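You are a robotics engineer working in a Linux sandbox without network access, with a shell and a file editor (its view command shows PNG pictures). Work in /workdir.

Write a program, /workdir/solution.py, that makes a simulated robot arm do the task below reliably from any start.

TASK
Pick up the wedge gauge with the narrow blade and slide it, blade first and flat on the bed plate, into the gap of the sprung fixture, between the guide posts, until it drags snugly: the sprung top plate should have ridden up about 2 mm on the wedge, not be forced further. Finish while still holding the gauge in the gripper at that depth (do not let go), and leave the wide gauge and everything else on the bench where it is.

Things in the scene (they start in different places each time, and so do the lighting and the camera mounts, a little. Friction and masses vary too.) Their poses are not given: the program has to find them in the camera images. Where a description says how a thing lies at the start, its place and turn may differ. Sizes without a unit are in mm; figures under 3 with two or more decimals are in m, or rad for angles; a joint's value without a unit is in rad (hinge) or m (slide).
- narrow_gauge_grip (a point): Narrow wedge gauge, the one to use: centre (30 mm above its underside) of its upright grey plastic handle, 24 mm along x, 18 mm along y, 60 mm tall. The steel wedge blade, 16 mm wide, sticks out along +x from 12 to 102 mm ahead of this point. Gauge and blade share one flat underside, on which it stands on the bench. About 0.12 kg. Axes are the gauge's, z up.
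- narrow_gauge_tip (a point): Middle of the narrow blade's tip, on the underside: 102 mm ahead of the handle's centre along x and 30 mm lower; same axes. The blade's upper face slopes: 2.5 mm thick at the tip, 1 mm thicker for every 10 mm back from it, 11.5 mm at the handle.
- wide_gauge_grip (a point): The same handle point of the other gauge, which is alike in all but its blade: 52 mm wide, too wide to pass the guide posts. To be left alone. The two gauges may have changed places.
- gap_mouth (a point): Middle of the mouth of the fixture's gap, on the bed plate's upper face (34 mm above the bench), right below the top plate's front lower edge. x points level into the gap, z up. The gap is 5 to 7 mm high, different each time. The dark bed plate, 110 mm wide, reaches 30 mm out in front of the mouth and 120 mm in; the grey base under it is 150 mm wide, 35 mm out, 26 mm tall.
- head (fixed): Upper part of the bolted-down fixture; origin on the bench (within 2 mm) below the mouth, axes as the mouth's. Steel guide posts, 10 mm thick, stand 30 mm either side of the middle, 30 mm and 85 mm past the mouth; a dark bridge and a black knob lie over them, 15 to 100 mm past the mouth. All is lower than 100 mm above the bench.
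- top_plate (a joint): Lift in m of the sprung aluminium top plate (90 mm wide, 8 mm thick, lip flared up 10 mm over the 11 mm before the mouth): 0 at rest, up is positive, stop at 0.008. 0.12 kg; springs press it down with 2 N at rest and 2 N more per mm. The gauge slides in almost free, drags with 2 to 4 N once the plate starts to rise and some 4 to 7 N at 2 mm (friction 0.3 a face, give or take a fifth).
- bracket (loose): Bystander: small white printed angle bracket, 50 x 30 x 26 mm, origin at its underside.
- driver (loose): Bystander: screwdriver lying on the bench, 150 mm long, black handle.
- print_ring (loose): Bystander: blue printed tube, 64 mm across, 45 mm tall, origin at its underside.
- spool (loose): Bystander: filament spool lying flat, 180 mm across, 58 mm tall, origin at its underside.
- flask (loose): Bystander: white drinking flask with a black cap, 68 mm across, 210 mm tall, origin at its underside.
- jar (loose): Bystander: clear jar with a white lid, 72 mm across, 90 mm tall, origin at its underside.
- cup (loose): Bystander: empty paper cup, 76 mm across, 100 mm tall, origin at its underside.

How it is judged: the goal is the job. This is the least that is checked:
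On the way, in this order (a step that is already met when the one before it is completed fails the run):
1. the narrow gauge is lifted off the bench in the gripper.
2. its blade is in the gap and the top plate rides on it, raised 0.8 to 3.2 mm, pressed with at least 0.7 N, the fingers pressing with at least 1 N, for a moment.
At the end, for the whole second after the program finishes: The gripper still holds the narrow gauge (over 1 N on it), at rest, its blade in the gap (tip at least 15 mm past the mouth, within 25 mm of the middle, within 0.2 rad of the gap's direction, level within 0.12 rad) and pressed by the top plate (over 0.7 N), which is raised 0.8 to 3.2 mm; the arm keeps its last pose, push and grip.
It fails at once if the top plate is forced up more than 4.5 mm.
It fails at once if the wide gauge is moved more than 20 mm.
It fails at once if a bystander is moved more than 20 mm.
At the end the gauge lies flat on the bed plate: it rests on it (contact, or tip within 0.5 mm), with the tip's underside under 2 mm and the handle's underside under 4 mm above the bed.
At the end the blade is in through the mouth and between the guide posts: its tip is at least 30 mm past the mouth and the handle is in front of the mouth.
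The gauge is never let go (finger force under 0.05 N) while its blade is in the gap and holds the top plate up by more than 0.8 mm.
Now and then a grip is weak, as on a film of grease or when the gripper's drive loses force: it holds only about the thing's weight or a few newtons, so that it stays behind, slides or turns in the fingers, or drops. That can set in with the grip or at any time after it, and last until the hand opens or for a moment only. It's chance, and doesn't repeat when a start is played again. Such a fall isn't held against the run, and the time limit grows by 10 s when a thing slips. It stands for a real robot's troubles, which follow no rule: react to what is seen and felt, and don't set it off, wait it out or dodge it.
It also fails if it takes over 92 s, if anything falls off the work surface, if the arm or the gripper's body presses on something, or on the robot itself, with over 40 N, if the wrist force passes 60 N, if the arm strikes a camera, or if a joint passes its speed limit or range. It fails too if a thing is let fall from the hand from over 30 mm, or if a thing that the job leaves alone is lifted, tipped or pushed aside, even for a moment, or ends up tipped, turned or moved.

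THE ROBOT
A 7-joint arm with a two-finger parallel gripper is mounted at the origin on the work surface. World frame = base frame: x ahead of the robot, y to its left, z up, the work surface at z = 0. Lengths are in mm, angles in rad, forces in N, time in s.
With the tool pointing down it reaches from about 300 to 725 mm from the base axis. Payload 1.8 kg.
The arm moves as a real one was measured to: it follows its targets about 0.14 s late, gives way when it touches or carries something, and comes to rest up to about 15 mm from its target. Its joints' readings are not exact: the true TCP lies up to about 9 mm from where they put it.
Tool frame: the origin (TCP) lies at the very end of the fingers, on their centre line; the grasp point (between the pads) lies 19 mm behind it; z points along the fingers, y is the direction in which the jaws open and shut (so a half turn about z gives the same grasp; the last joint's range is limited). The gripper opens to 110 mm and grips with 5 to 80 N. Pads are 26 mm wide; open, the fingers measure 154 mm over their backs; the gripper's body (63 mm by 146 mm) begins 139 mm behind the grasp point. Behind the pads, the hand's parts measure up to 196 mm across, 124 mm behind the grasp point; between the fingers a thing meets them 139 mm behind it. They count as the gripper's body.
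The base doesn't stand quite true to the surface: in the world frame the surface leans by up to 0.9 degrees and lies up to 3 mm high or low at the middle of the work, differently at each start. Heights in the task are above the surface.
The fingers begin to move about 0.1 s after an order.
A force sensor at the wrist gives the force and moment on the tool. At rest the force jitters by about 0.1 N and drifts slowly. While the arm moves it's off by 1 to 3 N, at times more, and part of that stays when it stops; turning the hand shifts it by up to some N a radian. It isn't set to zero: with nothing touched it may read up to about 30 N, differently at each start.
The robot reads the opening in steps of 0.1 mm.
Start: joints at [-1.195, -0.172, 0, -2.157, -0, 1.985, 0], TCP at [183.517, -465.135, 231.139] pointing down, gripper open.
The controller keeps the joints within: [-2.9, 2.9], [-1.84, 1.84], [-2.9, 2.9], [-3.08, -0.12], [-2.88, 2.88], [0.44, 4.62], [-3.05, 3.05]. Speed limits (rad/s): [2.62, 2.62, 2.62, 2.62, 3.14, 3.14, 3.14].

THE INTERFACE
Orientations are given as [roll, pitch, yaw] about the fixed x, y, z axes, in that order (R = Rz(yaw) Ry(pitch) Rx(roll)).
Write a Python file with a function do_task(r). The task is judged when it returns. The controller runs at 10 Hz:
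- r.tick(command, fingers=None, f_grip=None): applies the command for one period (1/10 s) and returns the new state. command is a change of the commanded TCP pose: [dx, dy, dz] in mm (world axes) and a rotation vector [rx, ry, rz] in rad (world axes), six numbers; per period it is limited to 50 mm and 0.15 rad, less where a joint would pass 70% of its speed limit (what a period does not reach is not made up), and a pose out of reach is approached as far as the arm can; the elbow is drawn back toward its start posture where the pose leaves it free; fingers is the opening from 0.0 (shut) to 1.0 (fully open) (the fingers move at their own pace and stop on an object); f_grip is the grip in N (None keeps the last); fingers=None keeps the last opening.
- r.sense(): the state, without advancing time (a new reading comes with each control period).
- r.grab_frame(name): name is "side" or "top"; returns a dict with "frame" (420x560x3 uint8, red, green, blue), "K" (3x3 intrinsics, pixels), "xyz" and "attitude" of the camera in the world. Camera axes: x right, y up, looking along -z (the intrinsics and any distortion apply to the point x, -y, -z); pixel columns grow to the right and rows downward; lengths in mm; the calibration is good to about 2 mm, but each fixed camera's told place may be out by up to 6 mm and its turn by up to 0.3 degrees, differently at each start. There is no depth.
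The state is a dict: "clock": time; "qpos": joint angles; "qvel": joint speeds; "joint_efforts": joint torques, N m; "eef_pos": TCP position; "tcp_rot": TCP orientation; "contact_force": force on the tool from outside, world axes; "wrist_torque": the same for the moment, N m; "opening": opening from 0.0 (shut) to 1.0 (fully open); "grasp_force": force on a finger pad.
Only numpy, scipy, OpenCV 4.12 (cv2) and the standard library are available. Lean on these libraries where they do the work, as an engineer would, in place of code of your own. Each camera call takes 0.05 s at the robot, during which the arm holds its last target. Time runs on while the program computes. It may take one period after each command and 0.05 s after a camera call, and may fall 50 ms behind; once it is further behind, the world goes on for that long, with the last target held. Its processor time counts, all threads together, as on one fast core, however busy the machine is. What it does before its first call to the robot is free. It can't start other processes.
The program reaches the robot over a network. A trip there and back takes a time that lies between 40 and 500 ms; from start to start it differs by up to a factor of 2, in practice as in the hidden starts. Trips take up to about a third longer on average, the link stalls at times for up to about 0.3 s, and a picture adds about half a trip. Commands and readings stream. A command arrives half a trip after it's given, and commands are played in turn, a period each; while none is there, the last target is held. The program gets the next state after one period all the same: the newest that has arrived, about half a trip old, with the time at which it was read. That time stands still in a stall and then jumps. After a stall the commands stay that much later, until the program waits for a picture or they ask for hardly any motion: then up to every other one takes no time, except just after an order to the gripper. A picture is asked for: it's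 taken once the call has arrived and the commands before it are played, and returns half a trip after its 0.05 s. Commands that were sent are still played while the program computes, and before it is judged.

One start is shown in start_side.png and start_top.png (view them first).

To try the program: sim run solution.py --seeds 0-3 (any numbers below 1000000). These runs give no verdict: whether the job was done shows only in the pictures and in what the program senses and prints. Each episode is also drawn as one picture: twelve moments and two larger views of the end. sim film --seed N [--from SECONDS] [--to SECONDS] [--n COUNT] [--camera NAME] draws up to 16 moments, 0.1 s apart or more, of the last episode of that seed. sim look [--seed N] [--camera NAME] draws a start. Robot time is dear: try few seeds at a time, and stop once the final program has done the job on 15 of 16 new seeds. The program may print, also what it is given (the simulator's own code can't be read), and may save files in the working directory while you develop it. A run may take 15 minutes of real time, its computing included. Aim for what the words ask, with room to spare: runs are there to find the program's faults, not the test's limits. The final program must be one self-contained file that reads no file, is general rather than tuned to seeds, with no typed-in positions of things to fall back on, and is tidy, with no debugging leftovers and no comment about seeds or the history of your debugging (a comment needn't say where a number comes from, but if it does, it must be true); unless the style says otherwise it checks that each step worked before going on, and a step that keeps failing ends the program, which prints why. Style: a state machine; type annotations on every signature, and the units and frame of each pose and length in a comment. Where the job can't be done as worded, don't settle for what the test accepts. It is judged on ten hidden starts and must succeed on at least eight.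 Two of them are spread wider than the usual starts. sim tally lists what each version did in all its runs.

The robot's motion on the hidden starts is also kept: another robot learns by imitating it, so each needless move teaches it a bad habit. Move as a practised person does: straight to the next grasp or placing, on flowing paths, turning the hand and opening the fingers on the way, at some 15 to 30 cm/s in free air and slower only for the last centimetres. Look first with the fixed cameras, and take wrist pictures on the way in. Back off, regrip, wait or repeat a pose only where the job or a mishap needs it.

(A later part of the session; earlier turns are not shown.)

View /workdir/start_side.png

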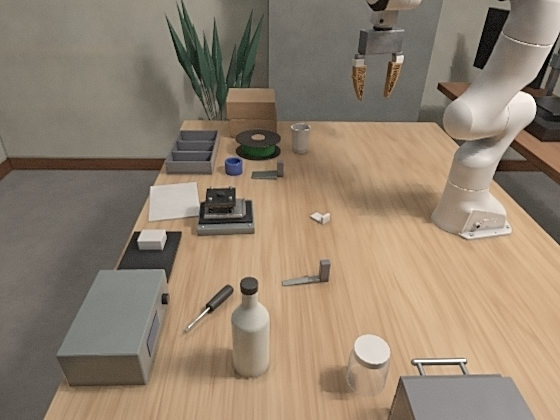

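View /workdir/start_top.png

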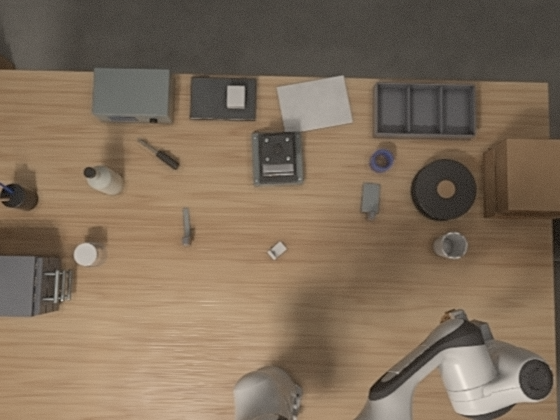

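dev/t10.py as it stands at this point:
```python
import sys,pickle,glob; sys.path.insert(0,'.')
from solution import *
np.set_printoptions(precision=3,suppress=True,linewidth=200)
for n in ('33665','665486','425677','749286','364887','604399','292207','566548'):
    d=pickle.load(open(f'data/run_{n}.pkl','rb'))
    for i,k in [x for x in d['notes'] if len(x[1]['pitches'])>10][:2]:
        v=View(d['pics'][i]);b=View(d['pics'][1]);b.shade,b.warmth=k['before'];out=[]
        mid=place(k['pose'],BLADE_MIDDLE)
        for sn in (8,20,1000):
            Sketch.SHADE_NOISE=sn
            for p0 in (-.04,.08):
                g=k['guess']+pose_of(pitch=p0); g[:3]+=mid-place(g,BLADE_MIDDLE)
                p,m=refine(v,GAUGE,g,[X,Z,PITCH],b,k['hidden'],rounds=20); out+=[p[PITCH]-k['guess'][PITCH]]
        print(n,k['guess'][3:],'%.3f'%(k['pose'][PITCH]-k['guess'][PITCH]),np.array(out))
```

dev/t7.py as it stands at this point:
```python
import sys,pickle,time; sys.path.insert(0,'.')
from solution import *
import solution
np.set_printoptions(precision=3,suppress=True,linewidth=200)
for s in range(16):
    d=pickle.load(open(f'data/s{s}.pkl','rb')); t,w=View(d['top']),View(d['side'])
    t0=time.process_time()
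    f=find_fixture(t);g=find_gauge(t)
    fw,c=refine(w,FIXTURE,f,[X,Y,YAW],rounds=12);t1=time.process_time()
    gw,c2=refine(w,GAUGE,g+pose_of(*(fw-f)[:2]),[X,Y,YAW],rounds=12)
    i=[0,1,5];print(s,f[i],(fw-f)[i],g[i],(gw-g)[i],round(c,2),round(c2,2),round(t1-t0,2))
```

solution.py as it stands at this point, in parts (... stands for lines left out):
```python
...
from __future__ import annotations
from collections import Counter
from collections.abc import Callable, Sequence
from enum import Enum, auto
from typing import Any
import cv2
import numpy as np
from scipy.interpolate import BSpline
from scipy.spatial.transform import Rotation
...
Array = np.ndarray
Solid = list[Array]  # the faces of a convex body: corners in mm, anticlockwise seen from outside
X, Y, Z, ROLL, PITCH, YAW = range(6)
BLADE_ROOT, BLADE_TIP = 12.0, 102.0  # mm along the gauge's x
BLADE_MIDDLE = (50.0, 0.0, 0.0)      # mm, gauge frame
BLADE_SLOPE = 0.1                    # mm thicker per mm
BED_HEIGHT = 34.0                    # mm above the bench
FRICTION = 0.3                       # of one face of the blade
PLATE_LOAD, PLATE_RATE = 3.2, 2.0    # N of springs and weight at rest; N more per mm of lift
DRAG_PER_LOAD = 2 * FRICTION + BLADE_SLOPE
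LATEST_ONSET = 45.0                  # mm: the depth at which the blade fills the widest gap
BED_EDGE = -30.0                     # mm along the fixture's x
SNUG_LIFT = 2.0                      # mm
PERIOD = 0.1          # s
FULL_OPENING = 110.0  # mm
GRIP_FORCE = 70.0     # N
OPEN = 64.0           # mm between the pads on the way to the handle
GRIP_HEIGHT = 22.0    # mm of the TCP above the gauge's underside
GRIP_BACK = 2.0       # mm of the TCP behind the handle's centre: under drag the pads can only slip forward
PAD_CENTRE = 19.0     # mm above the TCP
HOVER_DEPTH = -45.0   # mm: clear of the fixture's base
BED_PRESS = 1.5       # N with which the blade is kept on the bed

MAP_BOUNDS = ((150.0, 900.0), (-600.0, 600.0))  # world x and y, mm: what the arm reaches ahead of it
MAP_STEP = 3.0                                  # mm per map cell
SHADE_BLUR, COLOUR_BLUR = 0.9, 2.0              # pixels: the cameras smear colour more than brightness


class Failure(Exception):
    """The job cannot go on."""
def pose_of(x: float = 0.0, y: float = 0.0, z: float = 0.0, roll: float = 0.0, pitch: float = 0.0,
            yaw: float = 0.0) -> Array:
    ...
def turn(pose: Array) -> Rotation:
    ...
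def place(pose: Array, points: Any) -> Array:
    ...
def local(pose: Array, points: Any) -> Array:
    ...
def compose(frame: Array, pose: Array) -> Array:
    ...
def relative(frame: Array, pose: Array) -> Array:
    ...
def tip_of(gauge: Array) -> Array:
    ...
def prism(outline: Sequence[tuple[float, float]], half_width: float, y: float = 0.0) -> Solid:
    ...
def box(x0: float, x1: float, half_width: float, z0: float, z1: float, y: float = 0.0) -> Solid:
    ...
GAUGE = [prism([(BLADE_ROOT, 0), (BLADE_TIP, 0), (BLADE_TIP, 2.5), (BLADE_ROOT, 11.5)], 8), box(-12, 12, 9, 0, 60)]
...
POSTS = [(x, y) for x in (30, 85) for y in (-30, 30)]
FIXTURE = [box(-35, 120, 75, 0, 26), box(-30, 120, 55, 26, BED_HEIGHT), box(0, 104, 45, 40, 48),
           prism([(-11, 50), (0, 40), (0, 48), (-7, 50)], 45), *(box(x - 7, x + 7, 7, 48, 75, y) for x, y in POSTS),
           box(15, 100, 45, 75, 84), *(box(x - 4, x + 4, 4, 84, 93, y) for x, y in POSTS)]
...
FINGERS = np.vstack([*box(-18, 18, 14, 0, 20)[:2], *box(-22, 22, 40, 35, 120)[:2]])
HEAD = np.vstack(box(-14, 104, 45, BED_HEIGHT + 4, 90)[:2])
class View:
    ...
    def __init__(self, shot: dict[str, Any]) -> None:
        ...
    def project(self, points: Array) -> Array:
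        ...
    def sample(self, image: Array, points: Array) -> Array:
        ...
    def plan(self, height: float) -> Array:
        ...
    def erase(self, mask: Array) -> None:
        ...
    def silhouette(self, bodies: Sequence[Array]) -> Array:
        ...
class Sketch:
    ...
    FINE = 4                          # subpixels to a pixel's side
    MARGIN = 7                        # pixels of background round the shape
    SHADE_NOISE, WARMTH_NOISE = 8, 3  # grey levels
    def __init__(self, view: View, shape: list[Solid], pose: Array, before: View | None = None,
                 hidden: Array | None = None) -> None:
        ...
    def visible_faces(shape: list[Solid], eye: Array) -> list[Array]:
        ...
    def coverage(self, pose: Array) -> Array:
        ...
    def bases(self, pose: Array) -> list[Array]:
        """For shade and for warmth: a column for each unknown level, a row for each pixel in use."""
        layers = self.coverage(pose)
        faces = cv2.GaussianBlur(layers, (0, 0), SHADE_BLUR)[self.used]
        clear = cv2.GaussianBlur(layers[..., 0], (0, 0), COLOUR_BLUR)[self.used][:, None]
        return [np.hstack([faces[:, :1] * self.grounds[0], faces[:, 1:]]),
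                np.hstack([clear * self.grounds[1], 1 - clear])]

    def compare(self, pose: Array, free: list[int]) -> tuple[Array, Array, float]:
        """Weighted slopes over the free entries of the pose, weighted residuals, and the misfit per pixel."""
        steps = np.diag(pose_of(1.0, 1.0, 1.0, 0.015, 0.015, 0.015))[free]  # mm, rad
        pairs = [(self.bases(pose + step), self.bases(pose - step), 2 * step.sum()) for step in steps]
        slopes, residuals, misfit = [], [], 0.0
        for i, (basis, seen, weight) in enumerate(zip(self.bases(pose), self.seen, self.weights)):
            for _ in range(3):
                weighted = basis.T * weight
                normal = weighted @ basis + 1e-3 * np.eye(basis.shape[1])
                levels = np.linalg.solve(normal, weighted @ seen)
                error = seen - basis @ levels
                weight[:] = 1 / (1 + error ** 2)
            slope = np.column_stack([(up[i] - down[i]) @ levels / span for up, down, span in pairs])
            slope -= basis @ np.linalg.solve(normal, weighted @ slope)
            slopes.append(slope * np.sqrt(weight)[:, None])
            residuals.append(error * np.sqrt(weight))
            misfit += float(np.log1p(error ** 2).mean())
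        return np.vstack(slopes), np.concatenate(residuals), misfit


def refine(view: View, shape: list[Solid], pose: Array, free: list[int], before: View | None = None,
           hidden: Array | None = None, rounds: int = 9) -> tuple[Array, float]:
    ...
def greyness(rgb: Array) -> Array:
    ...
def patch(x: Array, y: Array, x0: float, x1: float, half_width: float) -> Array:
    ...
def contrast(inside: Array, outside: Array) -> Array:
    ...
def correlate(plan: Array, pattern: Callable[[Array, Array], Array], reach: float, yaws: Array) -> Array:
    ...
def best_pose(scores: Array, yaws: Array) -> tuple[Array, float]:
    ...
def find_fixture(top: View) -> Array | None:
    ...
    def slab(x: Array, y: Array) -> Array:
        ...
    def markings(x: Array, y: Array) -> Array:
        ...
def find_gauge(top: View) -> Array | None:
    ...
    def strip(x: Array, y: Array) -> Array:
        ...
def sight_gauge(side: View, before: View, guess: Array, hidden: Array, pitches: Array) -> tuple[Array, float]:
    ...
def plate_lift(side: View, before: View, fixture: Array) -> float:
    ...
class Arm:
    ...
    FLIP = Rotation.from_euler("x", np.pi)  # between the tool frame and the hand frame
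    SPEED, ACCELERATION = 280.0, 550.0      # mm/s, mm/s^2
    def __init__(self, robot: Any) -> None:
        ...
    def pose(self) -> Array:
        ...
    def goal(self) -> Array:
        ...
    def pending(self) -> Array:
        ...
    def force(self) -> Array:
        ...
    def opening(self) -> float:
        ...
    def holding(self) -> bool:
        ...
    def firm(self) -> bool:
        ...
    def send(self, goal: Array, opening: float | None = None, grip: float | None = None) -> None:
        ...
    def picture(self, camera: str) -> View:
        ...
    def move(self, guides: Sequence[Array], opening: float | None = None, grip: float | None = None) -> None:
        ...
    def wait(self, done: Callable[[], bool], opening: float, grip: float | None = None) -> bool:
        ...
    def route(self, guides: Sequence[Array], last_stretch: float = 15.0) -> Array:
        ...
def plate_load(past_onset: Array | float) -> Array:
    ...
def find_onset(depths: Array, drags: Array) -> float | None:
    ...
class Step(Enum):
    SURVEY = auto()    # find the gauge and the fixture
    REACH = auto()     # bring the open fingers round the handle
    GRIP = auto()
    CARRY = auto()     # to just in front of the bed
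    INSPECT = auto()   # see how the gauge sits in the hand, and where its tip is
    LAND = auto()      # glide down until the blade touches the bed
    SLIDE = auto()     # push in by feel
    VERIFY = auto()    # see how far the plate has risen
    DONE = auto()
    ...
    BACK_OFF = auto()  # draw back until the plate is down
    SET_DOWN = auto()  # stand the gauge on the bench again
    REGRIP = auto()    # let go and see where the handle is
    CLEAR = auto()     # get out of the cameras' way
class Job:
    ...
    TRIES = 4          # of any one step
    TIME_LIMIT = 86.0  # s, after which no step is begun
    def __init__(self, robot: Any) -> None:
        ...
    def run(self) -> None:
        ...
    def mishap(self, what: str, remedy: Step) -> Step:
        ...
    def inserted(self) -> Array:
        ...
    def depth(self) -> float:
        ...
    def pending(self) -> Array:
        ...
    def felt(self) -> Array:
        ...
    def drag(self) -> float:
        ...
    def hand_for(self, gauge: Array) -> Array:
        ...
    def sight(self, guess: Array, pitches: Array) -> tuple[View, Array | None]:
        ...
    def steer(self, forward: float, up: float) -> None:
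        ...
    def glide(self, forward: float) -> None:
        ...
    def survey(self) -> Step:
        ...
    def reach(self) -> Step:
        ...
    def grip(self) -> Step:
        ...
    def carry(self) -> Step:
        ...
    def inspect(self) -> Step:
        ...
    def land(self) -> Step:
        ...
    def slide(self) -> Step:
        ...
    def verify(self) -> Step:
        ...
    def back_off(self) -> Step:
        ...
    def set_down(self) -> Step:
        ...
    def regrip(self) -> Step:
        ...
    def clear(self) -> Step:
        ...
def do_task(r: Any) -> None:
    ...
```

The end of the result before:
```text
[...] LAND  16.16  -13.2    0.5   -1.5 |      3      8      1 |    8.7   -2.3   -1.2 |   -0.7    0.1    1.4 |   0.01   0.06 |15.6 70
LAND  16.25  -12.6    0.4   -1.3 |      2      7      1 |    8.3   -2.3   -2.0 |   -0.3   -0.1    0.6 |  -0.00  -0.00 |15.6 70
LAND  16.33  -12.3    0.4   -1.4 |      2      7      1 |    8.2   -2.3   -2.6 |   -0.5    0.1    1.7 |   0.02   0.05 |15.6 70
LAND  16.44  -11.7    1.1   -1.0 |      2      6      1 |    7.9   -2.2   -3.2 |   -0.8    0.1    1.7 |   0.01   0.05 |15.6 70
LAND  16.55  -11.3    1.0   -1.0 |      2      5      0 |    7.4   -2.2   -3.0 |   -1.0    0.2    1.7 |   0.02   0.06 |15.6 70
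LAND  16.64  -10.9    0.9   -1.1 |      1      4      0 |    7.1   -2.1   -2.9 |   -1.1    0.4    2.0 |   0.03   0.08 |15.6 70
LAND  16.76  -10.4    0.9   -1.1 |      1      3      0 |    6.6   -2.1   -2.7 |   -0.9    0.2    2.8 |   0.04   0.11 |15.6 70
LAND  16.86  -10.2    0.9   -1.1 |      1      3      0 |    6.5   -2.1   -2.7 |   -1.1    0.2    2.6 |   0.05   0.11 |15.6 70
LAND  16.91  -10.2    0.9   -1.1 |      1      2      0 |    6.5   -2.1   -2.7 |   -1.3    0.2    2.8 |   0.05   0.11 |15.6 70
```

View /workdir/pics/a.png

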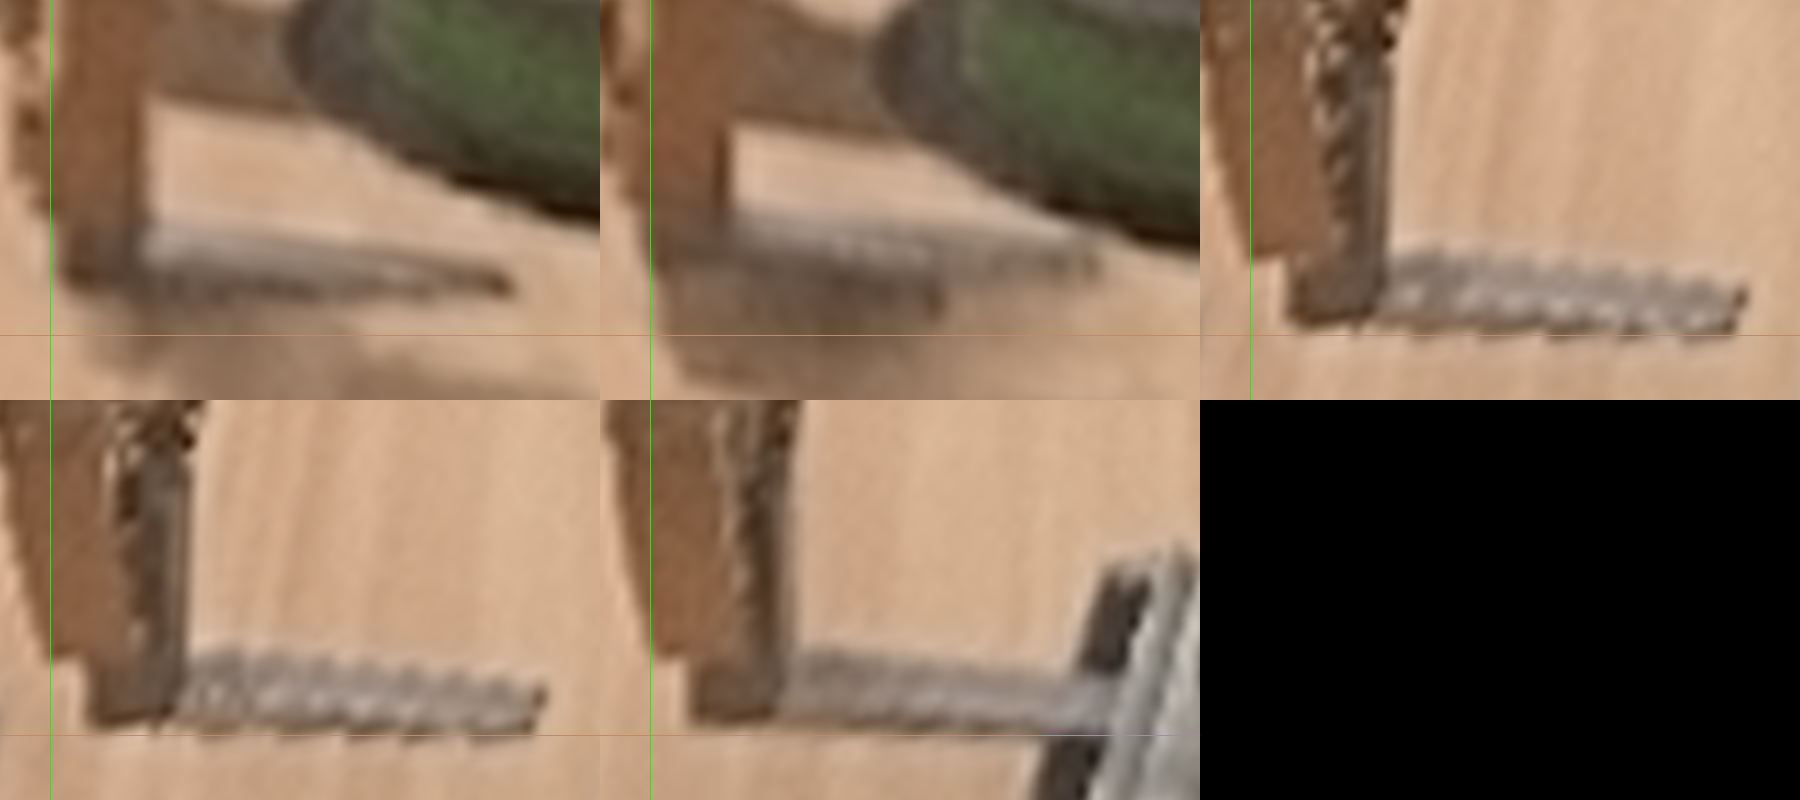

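```bash
cd /workdir; cat > dev/t12.py <<'E'
import sys,pickle,glob; sys.path.insert(0,'.')
from solution import *
np.set_printoptions(precision=3,suppress=True,linewidth=200)
ims=[]
for n in ('33665','665486','425677','749286','364887','604399','292207','566548'):
    d=pickle.load(open(f'data/run_{n}.pkl','rb'))
    for i,k in [x for x in d['notes'] if len(x[1]['pitches'])>10][:2]:
        v=View(d['pics'][i]);b=View(d['pics'][1])
        g=k['pose']
        x,z=np.meshgrid(np.arange(30,91,2.),np.arange(-14,22,.5))
        P=place(g,np.c_[x.ravel(),0*x.ravel(),z.ravel()]).reshape(*x.shape,3)
        a=v.sample(1-v.warmth/np.maximum(b.warmth,10),P); a=a-np.maximum(a[0],a[-1]); a=np.clip(a-.4*a.max(0),0,None)
        c=(a*z).sum(0)/(a.sum(0)+1e-9); sl=np.polyfit(x[0],c,1)[0]
        print(n,'fit %.3f'%(g[PITCH]-k['guess'][PITCH]),'centroid %.3f'%(g[PITCH]-k['guess'][PITCH]-sl-.05), c[::6])
        S=Sketch(v,GAUGE,g,b,k['hidden']);S.compare(g,[X]);row=[]
        for B,seen,w in zip(S.bases(g),S.seen,S.weights):
            l=np.linalg.lstsq(B*np.sqrt(w)[:,None],seen*np.sqrt(w),rcond=None)[0]
            for val in (seen/seen.max()*255,128+25*(seen-B@l)):
                im=np.zeros((50,60));t=np.zeros(S.used.shape);t[S.used]=val;t=t[:50,:60];im[:t.shape[0],:t.shape[1]]=t;row.append(im[10:])
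        ims.append(np.hstack(row))
cv2.imwrite('pics/a.png',cv2.resize(np.vstack([ims[i] for i in (0,2,6,7,9,10)]).clip(0,255).astype('uint8'),None,fx=6,fy=6,interpolation=0))
E
OPENBLAS_NUM_THREADS=1 python dev/t12.py
```

View /workdir/pics/a.png

```text
33665 fit 0.009 centroid 0.054 [6.782 6.431 4.915 3.359 2.539 2.021]
665486 fit 0.141 centroid 0.117 [4.423 4.004 3.801 3.326 2.908 3.132]
665486 fit 0.072 centroid 0.055 [4.679 3.922 3.125 2.778 2.738 2.969]
425677 fit 0.185 centroid 0.199 [5.502 5.795 5.024 3.89  3.229 2.239]
425677 fit 0.017 centroid 0.017 [4.829 4.32  3.89  3.707 2.726 1.815]
749286 fit 0.054 centroid 0.067 [5.848 5.581 4.773 3.671 3.717 2.219]
364887 fit 0.069 centroid 0.129 [8.441 7.616 4.473 3.867 3.352 2.425]
604399 fit 0.074 centroid 0.072 [5.179 4.338 3.417 2.892 2.544 2.454]
604399 fit 0.074 centroid 0.063 [4.637 4.021 3.364 2.898 2.651 2.464]
292207 fit 0.050 centroid 0.007 [2.675 3.155 0.514 2.087 2.574 2.915]
566548 fit 0.076 centroid 0.027 [3.838 3.564 3.794 3.872 3.693 3.697]
566548 fit 0.095 centroid 0.046 [4.715 4.247 4.338 4.127 4.155 4.675]
```

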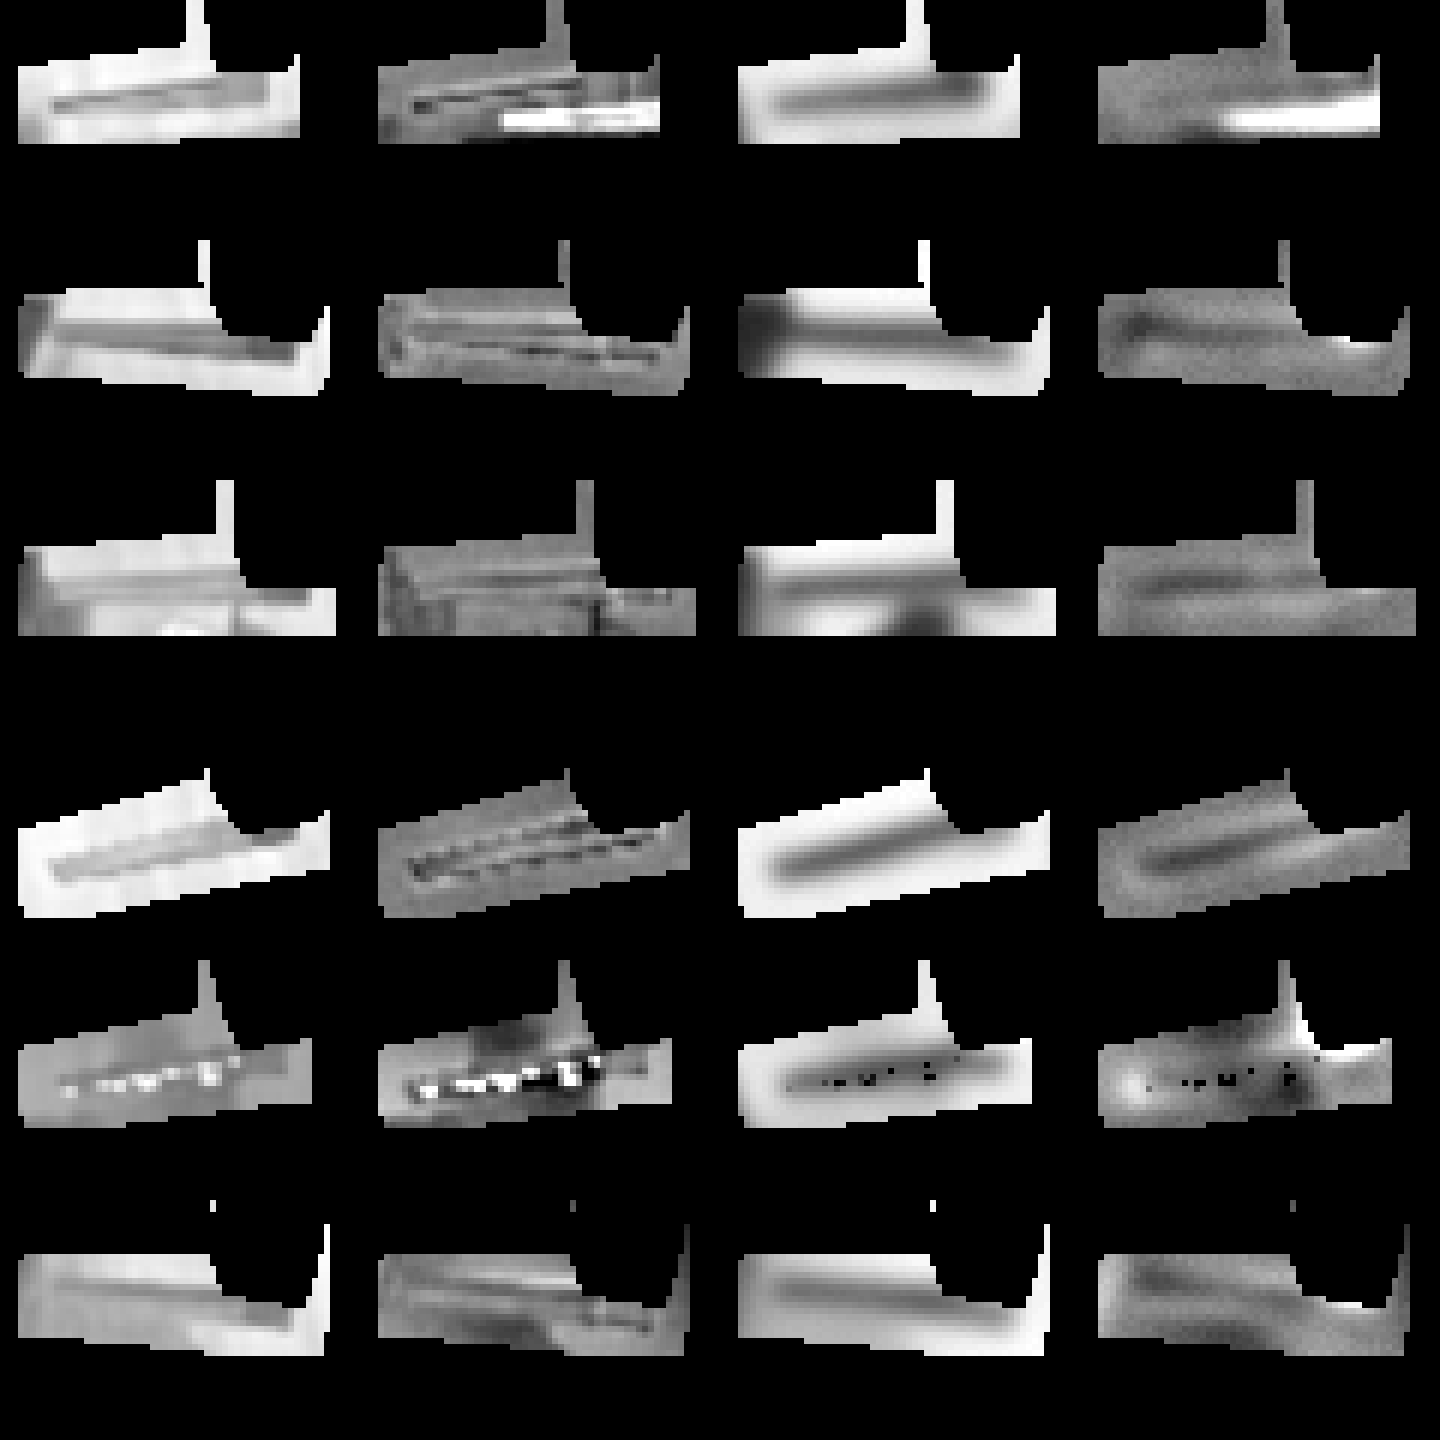

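```bash
cd /workdir; cat > dev/t13.py <<'E'
import sys,pickle,glob; sys.path.insert(0,'.')
from solution import *
np.set_printoptions(precision=3,suppress=True,linewidth=200)
ims=[]
for n in ('33665','665486','425677','749286','364887','604399','292207','566548'):
    d=pickle.load(open(f'data/run_{n}.pkl','rb'))
    for i,k in [x for x in d['notes'] if len(x[1]['pitches'])>10][:2]:
        v=View(d['pics'][i]);b=View(d['pics'][1]);g=k['guess'].copy();mid=place(k['pose'],[55,0,0]);res=[]
        ps=np.arange(-.08,.25,.005);up=[];lo=[]
        for p in ps:
            q=g+pose_of(pitch=p);q[:3]+=mid-place(q,[55,0,0])
            x,z=np.meshgrid(np.arange(18,97,1.),np.arange(-5,5.1,.5))
            for y,th,o in((8,0,lo),(-8,1,up)):
                P=place(q,np.c_[x.ravel(),0*x.ravel()+y,(z+th*(2.5+.1*(102-x))).ravel()]).reshape(*x.shape,3)
                a=np.log(v.sample(v.shade,P)).mean(1); o.append((np.gradient(a)**2).max())
        print(n,'fit %.3f'%(k['pose'][PITCH]-g[PITCH]),'lower %.3f upper %.3f'%(ps[np.argmax(lo)],ps[np.argmax(up)]),'fixture yaw %.2f'%g[YAW])
E
OPENBLAS_NUM_THREADS=1 python dev/t13.py
```

```text
33665 fit 0.009 lower 0.005 upper 0.005 fixture yaw 0.04
665486 fit 0.141 lower 0.160 upper 0.050 fixture yaw -0.29
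665486 fit 0.072 lower 0.050 upper 0.055 fixture yaw -0.29
425677 fit 0.185 lower 0.160 upper 0.160 fixture yaw -0.15
425677 fit 0.017 lower 0.155 upper -0.040 fixture yaw -0.15
749286 fit 0.054 lower 0.065 upper 0.020 fixture yaw -0.09
364887 fit 0.069 lower 0.125 upper 0.035 fixture yaw -0.20
604399 fit 0.074 lower 0.030 upper 0.040 fixture yaw 0.20
604399 fit 0.074 lower 0.030 upper 0.015 fixture yaw 0.20
292207 fit 0.050 lower 0.115 upper 0.015 fixture yaw 0.21
566548 fit 0.076 lower -0.080 upper -0.025 fixture yaw -0.25
566548 fit 0.095 lower 0.245 upper 0.080 fixture yaw -0.25
```

```bash
cd /workdir; python - <<'E'
s=open('solution.py').read()
a=s.index("        faces = cv2.GaussianBlur(layers, (0, 0), SHADE_BLUR)"); b=s.index("    def compare(")
s=s[:a]+'''        shares = (cv2.GaussianBlur(layers, (0, 0), blur)[self.used] for blur in (SHADE_BLUR, COLOUR_BLUR))
        return [np.hstack([share[:, :1] * ground, share[:, 1:]]) for share, ground in zip(shares, self.grounds)]

'''+s[b:]
open('solution.py','w').write(s)
E
cat > dev/t10.py <<'E'
import sys,pickle,glob; sys.path.insert(0,'.')
from solution import *
import solution as S
np.set_printoptions(precision=3,suppress=True,linewidth=200)
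D=[]
for n in ('33665','665486','425677','749286','364887','604399','292207','566548'):
    d=pickle.load(open(f'data/run_{n}.pkl','rb'))
    for i,k in [x for x in d['notes'] if len(x[1]['pitches'])>10][:2]:
        v=View(d['pics'][i]);b=View(d['pics'][1]);b.shade,b.warmth=k['before'];D.append((v,b,k['guess'],k['hidden'],k['pitches']))
for n in ('3607_-262','3623_-14','3501_-21'):
    d=pickle.load(open(f'data/run_{n}.pkl','rb'));i,k=d['notes'][0];v=View(d['pics'][i])
    D.append((v,View(d['pics'][1]),compose(k['hand'],k['held']),v.silhouette([place(k['hand'],FINGERS),place(k['fs'],HEAD)]),np.arange(-.3,1.31,.1)))
for sb,cb,sn,wn in [(.9,2,8,3),(.7,2,8,3),(.7,1.7,8,3),(.6,1.7,5,3),(.7,1.7,8,8),(.7,1.7,15,2)]:
    S.SHADE_BLUR,S.COLOUR_BLUR,Sketch.SHADE_NOISE,Sketch.WARMTH_NOISE=sb,cb,sn,wn
    R=[sight_gauge(*a) for a in D]
    print(sb,cb,sn,wn);print(np.array([r[0][PITCH]-a[2][PITCH] for r,a in zip(R,D)]));print(np.array([r[0][X]-a[2][X] for r,a in zip(R,D)]).round(1))
E
OPENBLAS_NUM_THREADS=1 python dev/t10.py;OPENBLAS_NUM_THREADS=1 python dev/t7.py
```

```text
0.9 2 8 3
[ 0.018  0.067  0.053  0.173 -0.002  0.023  0.052  0.055  0.046  0.016  0.053  0.061 -0.022  0.    -0.027]
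[ -5.1   7.3  -2.3 -17.4 -13.9  -6.2  -2.6  -9.8  -8.   -1.3 -10.8  -7.3  -1.6  -4.6   5.1]
0.7 2 8 3
[ 0.015  0.092  0.045  0.171  0.004  0.018  0.05   0.056  0.048  0.012  0.05   0.069 -0.026  0.004 -0.025]
[ -5.5   8.5  -1.7 -17.5 -13.7  -6.2  -2.7  -9.3  -7.4  -1.6 -10.1  -6.5  -1.3  -4.7   5.1]
0.7 1.7 8 3
[ 0.016  0.093  0.053  0.17   0.003  0.03   0.058  0.056  0.051  0.026  0.048  0.04  -0.018  0.004 -0.021]
[ -5.4  13.3   0.  -16.6 -14.8  -5.6  -3.5  -9.5  -7.7   1.4  -6.4   2.6  -0.8  -4.5   4.9]
0.6 1.7 5 3
[ 0.013  0.092  0.045  0.169  0.004  0.002  0.052  0.059  0.053  0.027  0.023  0.013 -0.017  0.004 -0.016]
[ -6.2  17.4   6.5 -16.  -13.6   5.2  -2.7  -9.3  -7.7   2.3   3.1   9.1  -0.6  -4.5  18.7]
0.7 1.7 8 8
[ 0.016  0.101  0.071  0.173  0.014  0.026  0.069  0.063  0.061  0.035  0.052  0.051 -0.007 -0.003 -0.022]
[ -6.   15.7   3.5 -16.  -11.2  -0.6  -4.4  -8.7  -7.1   2.1  -1.4   2.   -0.9  -4.4  12.2]
0.7 1.7 15 2
[ 0.015  0.077  0.05   0.168 -0.009 -0.013  0.049  0.053  0.048  0.017  0.041  0.049 -0.03   0.008 -0.023]
[ -5.1   8.7  -2.4 -18.3 -15.6  -3.   -3.   -9.7  -8.   -0.1 -11.5  -3.4   4.9  -4.6   5.5]
0 [ 607.677 -113.675   -0.346] [-7.302  4.945  0.003] [ 404.332 -335.017    0.084] [-2.268  8.117  0.033] 1.34 1.25 1.04
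1 [539.305  -8.214   0.316] [ 4.602 -8.27   0.003] [ 387.559 -211.131    0.394] [  2.6   -13.302   0.025] 1.48 0.84 0.88
2 [579.319  77.934  -0.285] [-1.294  8.076 -0.006] [444.624 347.609   0.423] [ 0.205  5.334 -0.034] 1.18 0.82 1.03
3 [ 581.854 -138.265    0.058] [-0.332  1.4   -0.017] [ 374.546 -207.141   -0.071] [-0.45  10.993 -0.052] 1.99 0.68 0.86
4 [642.761   1.425  -0.301] [6.185 6.983 0.01 ] [504.508 189.377   0.364] [ 7.312  4.513 -0.01 ] 1.39 0.62 1.16
5 [626.837 -12.416  -0.155] [ 1.101  2.797 -0.   ] [445.429 206.637  -0.258] [ 0.438 -0.686 -0.008] 1.47 0.68 0.8
6 [501.197  13.511  -0.087] [-2.164  1.708 -0.002] [ 428.267 -247.455   -0.359] [-3.059  0.695  0.038] 1.26 0.52 0.77
7 [518.996  41.823  -0.191] [ 1.393  0.248 -0.008] [390.715 299.612  -0.027] [ 1.063  0.144 -0.029] 1.34 0.59 0.79
8 [607.465 100.823   0.204] [-2.968 -3.065 -0.008] [ 445.159 -349.189   -0.347] [ -7.841 -10.34   -0.027] 1.18 2.3 0.71
9 [648.611 -37.704   0.196] [-1.828 18.939  0.009] [ 475.056 -353.429   -0.258] [ 0.707 22.055 -0.024] 1.71 1.95 1.16
10 [596.265  33.755  -0.249] [-2.097  9.315 -0.002] [ 445.628 -255.988    0.224] [1.767 6.987 0.043] 1.09 0.67 1.05
11 [573.54   45.163  -0.327] [12.568  2.843 -0.01 ] [ 172.47  -495.545   -0.856] [31.106  7.636  0.19 ] 1.14 0.25 1.21
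12 [614.091 183.563  -0.228] [ 0.799 -6.013  0.007] [ 495.215 -251.617   -0.309] [  2.005 -10.838  -0.004] 2.3 1.05 1.44
13 [628.17   42.519  -0.167] [-8.859 -3.703  0.004] [470.621 357.909   0.047] [-7.135 -6.751 -0.   ] 1.05 1.25 0.89
14 [636.15  -19.342   0.255] [ 5.331 -1.41  -0.005] [ 492.966 -236.74     0.588] [ 8.029 -3.897 -0.016] 1.84 0.78 1.1
15 [607.778 150.435  -0.319] [-3.963  2.007  0.003] [346.147 340.155   0.388] [ 1.627  1.243 -0.008] 2.0 1.18 1.0
```

```bash
cd /workdir; python - <<'E'
s=open('solution.py').read()
a=s.index("        shares = (cv2.GaussianBlur(layers"); b=s.index("    def compare(")
s=s[:a]+'''        faces = cv2.GaussianBlur(layers, (0, 0), SHADE_BLUR)[self.used]
        clear = cv2.GaussianBlur(layers[..., 0], (0, 0), COLOUR_BLUR)[self.used][:, None]
        return [np.hstack([faces[:, :1] * self.grounds[0], faces[:, 1:]]),
                np.hstack([clear * self.grounds[1], 1 - clear])]

'''+s[b:]
s=s.replace('MAP_BOUNDS = ((150.0','MAP_BOUNDS = ((240.0')
open('solution.py','w').write(s)
E
for s in $(seq 24 59); do p=$(sim look --seed $s --camera top | awk '{print $2}'); mv $p looks/top_$s.png; done
cat > dev/t14.py <<'E'
import sys,pickle,os; sys.path.insert(0,'.')
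from solution import *
import solution as S
bp=S.best_pose;info=[]
def b2(scores,yaws):
    p,s=bp(scores,yaws);m=scores.max(0).copy();i,j=np.unravel_index(m.argmax(),m.shape);m[max(i-35,0):i+35,max(j-25,0):j+25]=-9
    i,j=np.unravel_index(m.argmax(),m.shape);info.append('%.2f/%.2f@%d,%d'%(s,m.max(),MAP_BOUNDS[0][0]+3*i,3*j-600));return p,s
S.best_pose=b2;ims=[]
for s in range(60):
    d=pickle.load(open(f'data/s{s if s<16 else 5}.pkl','rb'))['top']
    if s>=16:d['frame']=cv2.imread(f'looks/top_{s}.png')[...,::-1]
    t=View(d);info.clear();f=find_fixture(t);g=find_gauge(t);print(s,*info,f[[0,1,5]].round(2),None if g is None else g[[0,1,5]].round(2))
    im=d['frame'][...,::-1].copy()
    for p,sh in((f,FIXTURE[:1]),(g,GAUGE)):
        for so in sh: 
            if p is not None: cv2.polylines(im,[cv2.convexHull(t.project(place(p,np.vstack(so))).round().astype('int32'))],True,(0,255,0))
    ims.append(im[110:290,110:460])
cv2.imwrite('pics/a.png',np.vstack([np.hstack(ims[i:i+5]) for i in range(10,60,5)]))
E
OPENBLAS_NUM_THREADS=1 python dev/t14.py
```

View /workdir/pics/a.png

```text
0 1.31/0.82@846,198 0.80/0.59@651,-60 [ 6.0827e+02 -1.1389e+02 -3.5000e-01] [ 4.0556e+02 -3.3386e+02  8.0000e-02]
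1 1.24/0.80@828,210 0.82/0.47@819,87 [ 5.3925e+02 -8.4500e+00  3.2000e-01] [ 387.74 -210.39    0.39]
2 1.29/0.78@858,126 0.84/0.70@582,9 [ 5.8006e+02  7.7390e+01 -2.9000e-01] [4.4549e+02 3.4780e+02 4.3000e-01]
3 1.28/0.72@609,-57 0.71/0.49@612,-72 [ 5.8250e+02 -1.3802e+02  5.0000e-02] [ 3.7457e+02 -2.0624e+02 -7.0000e-02]
4 1.24/0.82@831,192 0.67/0.41@645,-69 [ 6.432e+02  1.030e+00 -3.000e-01] [5.0512e+02 1.8949e+02 3.6000e-01]
5 1.31/0.83@837,195 0.71/0.68@660,48 [ 6.2865e+02 -1.2640e+01 -1.6000e-01] [ 4.4694e+02  2.0553e+02 -2.5000e-01]
6 1.14/0.80@837,195 0.58/0.51@516,-51 [ 4.9851e+02  1.3790e+01 -9.0000e-02] [ 4.2955e+02 -2.4846e+02 -3.5000e-01]
7 1.28/0.64@798,-369 0.81/0.50@531,-27 [ 5.1836e+02  4.1260e+01 -1.9000e-01] [ 3.9099e+02  3.0054e+02 -4.0000e-02]
8 1.29/0.82@837,192 0.77/0.62@246,597 [6.0783e+02 1.0085e+02 2.1000e-01] [ 4.4687e+02 -3.4933e+02 -3.5000e-01]
9 1.17/0.82@858,201 0.71/0.55@663,33 [ 6.4944e+02 -3.7000e+01  1.9000e-01] [ 4.7883e+02 -3.5409e+02 -2.6000e-01]
10 1.29/0.72@873,198 0.71/0.44@600,-30 [ 5.9413e+02  3.3980e+01 -2.5000e-01] [ 4.4716e+02 -2.5451e+02  2.2000e-01]
11 1.29/0.81@882,195 0.62/0.54@240,597 [ 5.728e+02  4.524e+01 -3.300e-01] [ 3.4864e+02 -3.5423e+02 -6.0000e-02]
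12 1.30/0.82@837,201 0.84/0.42@630,111 [ 6.1415e+02  1.8318e+02 -2.3000e-01] [ 4.9661e+02 -2.5146e+02 -3.1000e-01]
13 1.26/0.70@858,129 0.82/0.42@825,78 [ 6.2875e+02  4.2100e+01 -1.7000e-01] [4.7183e+02 3.5766e+02 5.0000e-02]
14 1.01/0.79@834,204 0.89/0.50@642,48 [ 6.3622e+02 -1.8620e+01  2.5000e-01] [ 493.36 -236.7     0.59]
15 1.05/0.78@834,204 0.76/0.40@402,3 [ 6.0758e+02  1.5045e+02 -3.2000e-01] [347.53 340.92   0.38]
16 1.30/0.76@558,-180 0.84/0.59@555,-39 [ 5.2831e+02 -1.0237e+02 -1.0000e-01] [ 4.4425e+02  1.2443e+02 -1.4000e-01]
17 1.19/0.82@858,93 0.55/0.39@672,300 [ 6.382e+02 -8.685e+01 -1.300e-01] [ 3.8668e+02 -3.5843e+02 -2.8000e-01]
18 1.30/0.92@855,165 0.78/0.53@591,-111 [ 5.8312e+02 -4.2820e+01 -3.4000e-01] [ 386.94 -358.2    -0.7 ]
19 1.24/0.73@627,6 0.64/0.39@315,-42 [ 5.9702e+02  8.4760e+01 -3.2000e-01] [382.06 326.85   0.43]
20 1.30/0.73@843,204 0.84/0.44@591,87 [563.12  19.41   0.  ] [ 4.6204e+02  2.0399e+02 -2.0000e-01]
21 0.98/0.64@543,-375 0.82/0.40@351,-51 [ 5.001e+02  6.507e+01 -2.800e-01] [ 5.0561e+02  2.6663e+02 -2.9000e-01]
22 1.13/0.68@792,-393 0.82/0.66@888,48 [5.9966e+02 1.1010e+01 1.0000e-01] [ 4.3188e+02 -3.7044e+02  9.0000e-02]
23 1.12/0.80@855,177 0.81/0.62@279,597 [ 5.9635e+02 -7.7100e+00 -3.1000e-01] [ 4.2918e+02 -3.8742e+02 -3.0000e-01]
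24 1.25/0.79@567,-6 0.81/0.53@567,-147 [ 5.4492e+02 -8.2820e+01 -3.0000e-02] [ 379.72 -188.25    0.47]
25 1.01/0.81@840,195 0.68/0.48@819,156 [ 5.1399e+02 -1.8972e+02 -8.0000e-02] [4.4582e+02 1.7814e+02 1.5000e-01]
26 1.29/0.80@837,171 0.65/0.39@399,-3 [6.3063e+02 3.8590e+01 1.1000e-01] [ 5.1704e+02 -2.1079e+02 -8.0000e-02]
27 1.24/0.75@855,165 0.86/0.51@711,279 [ 6.5305e+02  5.9920e+01 -1.6000e-01] [ 5.6198e+02 -2.4288e+02 -1.9000e-01]
28 1.30/0.76@816,174 0.84/0.48@789,126 [ 5.2232e+02 -4.2970e+01 -3.6000e-01] [ 4.3376e+02  1.9347e+02 -2.4000e-01]
29 1.18/0.63@516,-438 0.79/0.62@888,48 [ 4.793e+02 -8.680e+00 -1.500e-01] [ 5.0296e+02 -1.9470e+02  2.1000e-01]
30 1.27/0.77@816,204 0.79/0.61@240,597 [ 5.5761e+02 -2.7690e+01  8.0000e-02] [ 5.327e+02 -1.677e+02 -8.000e-02]
31 1.16/0.77@888,195 0.59/0.44@642,-9 [ 6.2285e+02 -7.0190e+01 -6.0000e-02] [ 4.3853e+02 -3.0820e+02 -1.0000e-02]
32 1.29/0.75@852,201 0.76/0.58@594,24 [ 5.7581e+02  8.8080e+01 -1.2000e-01] [4.8748e+02 3.9711e+02 1.0000e-02]
33 1.30/0.85@855,171 0.60/0.54@534,-126 [ 5.2028e+02 -5.2200e+01 -2.1000e-01] [ 5.4069e+02  3.0715e+02 -4.4000e-01]
34 1.07/0.78@834,177 0.70/0.39@348,-51 [5.8529e+02 1.5895e+02 7.0000e-02] [4.1312e+02 1.6647e+02 3.3000e-01]
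35 1.22/0.78@825,189 0.71/0.55@240,597 [ 5.0822e+02 -1.0360e+01  3.1000e-01] [ 3.4594e+02 -2.3191e+02  2.6000e-01]
36 1.07/0.63@876,204 0.79/0.40@345,-18 [ 5.6666e+02 -6.9600e+00 -1.0000e-01] [ 4.8654e+02  3.3616e+02 -1.7000e-01]
37 1.31/0.82@819,174 0.77/0.59@519,12 [ 5.013e+02 -5.385e+01  1.400e-01] [ 483.52 -263.29    0.57]
38 1.13/0.94@855,171 0.71/0.44@540,-66 [ 5.1968e+02 -1.2852e+02  6.0000e-02] [551.04 163.08  -0.71]
39 1.23/0.77@828,198 0.87/0.56@246,597 [ 5.452e+02  6.702e+01 -1.400e-01] [ 3.7670e+02 -3.7575e+02  2.6000e-01]
40 1.22/0.80@819,174 0.62/0.55@519,60 [ 5.1909e+02  1.2678e+02 -3.1000e-01] [ 386.77 -380.36   -0.45]
41 0.86/0.72@855,192 0.75/0.45@618,90 [6.0586e+02 1.9820e+01 2.1000e-01] [ 4.6482e+02 -3.1885e+02  3.1000e-01]
42 0.96/0.82@855,198 0.77/0.39@372,-24 [ 6.4329e+02 -4.8500e+00  9.0000e-02] [ 4.4524e+02 -2.0562e+02 -3.3000e-01]
43 1.29/0.85@522,72 0.68/0.67@516,69 [ 5.0562e+02 -2.6100e+00  2.1000e-01] [4.4346e+02 3.0979e+02 1.9000e-01]
44 1.30/0.82@540,78 0.75/0.61@528,72 [5.2202e+02 3.4700e+00 3.4000e-01] [ 552.32 -251.97    0.61]
45 1.29/0.79@873,177 0.62/0.58@627,15 [5.9246e+02 7.6650e+01 2.0000e-01] [ 5.5479e+02  2.2006e+02 -6.0000e-02]
46 1.16/0.91@855,189 0.67/0.36@576,276 [ 6.6023e+02 -8.3390e+01  8.0000e-02] [ 5.9511e+02 -2.6582e+02  3.2000e-01]
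47 1.25/0.69@870,126 0.82/0.75@873,63 [ 5.3977e+02  1.4237e+02 -2.6000e-01] [388.37 341.34   0.39]
48 1.16/0.72@855,153 0.87/0.45@828,87 [5.8759e+02 1.0666e+02 1.0000e-01] [ 4.6331e+02  3.1014e+02 -4.6000e-01]
49 1.22/0.69@606,-9 0.65/0.59@894,54 [ 5.7576e+02 -8.3740e+01  9.0000e-02] [ 486.08 -308.66    0.59]
50 1.27/0.80@840,201 0.73/0.47@564,117 [5.6042e+02 4.2440e+01 3.2000e-01] [ 535.93 -315.46    0.64]
51 1.31/0.72@825,183 0.84/0.56@246,597 [ 5.1554e+02 -8.5930e+01 -2.3000e-01] [ 3.6198e+02 -3.9117e+02  3.0000e-02]
52 1.31/0.79@594,-54 0.80/0.43@573,-42 [ 5.7364e+02  2.4850e+01 -3.5000e-01] [ 487.98 -185.83    0.51]
53 1.29/0.81@852,219 0.86/0.56@876,-600 [5.9563e+02 1.1218e+02 3.1000e-01] [5.3958e+02 2.8983e+02 4.0000e-02]
54 1.21/0.69@840,192 0.68/0.50@264,597 [5.4839e+02 8.5610e+01 5.0000e-02] [ 4.0312e+02 -3.2147e+02 -1.5000e-01]
55 1.31/0.80@855,183 0.71/0.50@282,597 [ 5.6547e+02  9.6430e+01 -2.2000e-01] [ 5.6467e+02 -2.3139e+02 -2.5000e-01]
56 1.29/0.81@876,198 0.52/0.41@654,-9 [ 6.2663e+02 -7.8090e+01  1.6000e-01] [ 4.9891e+02  3.0433e+02 -2.8000e-01]
57 1.29/0.76@831,174 0.76/0.58@822,48 [ 5.6816e+02 -1.0236e+02 -1.2000e-01] [ 4.3299e+02  2.7211e+02 -9.0000e-02]
58 1.18/0.72@816,159 0.49/0.43@561,204 [ 5.1691e+02  1.5082e+02 -2.4000e-01] [4.9769e+02 3.3067e+02 1.7000e-01]
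59 1.12/0.63@777,-369 0.88/0.66@888,66 [ 6.2773e+02  1.2541e+02 -1.2000e-01] [ 4.0325e+02  2.3793e+02 -2.2000e-01]
```

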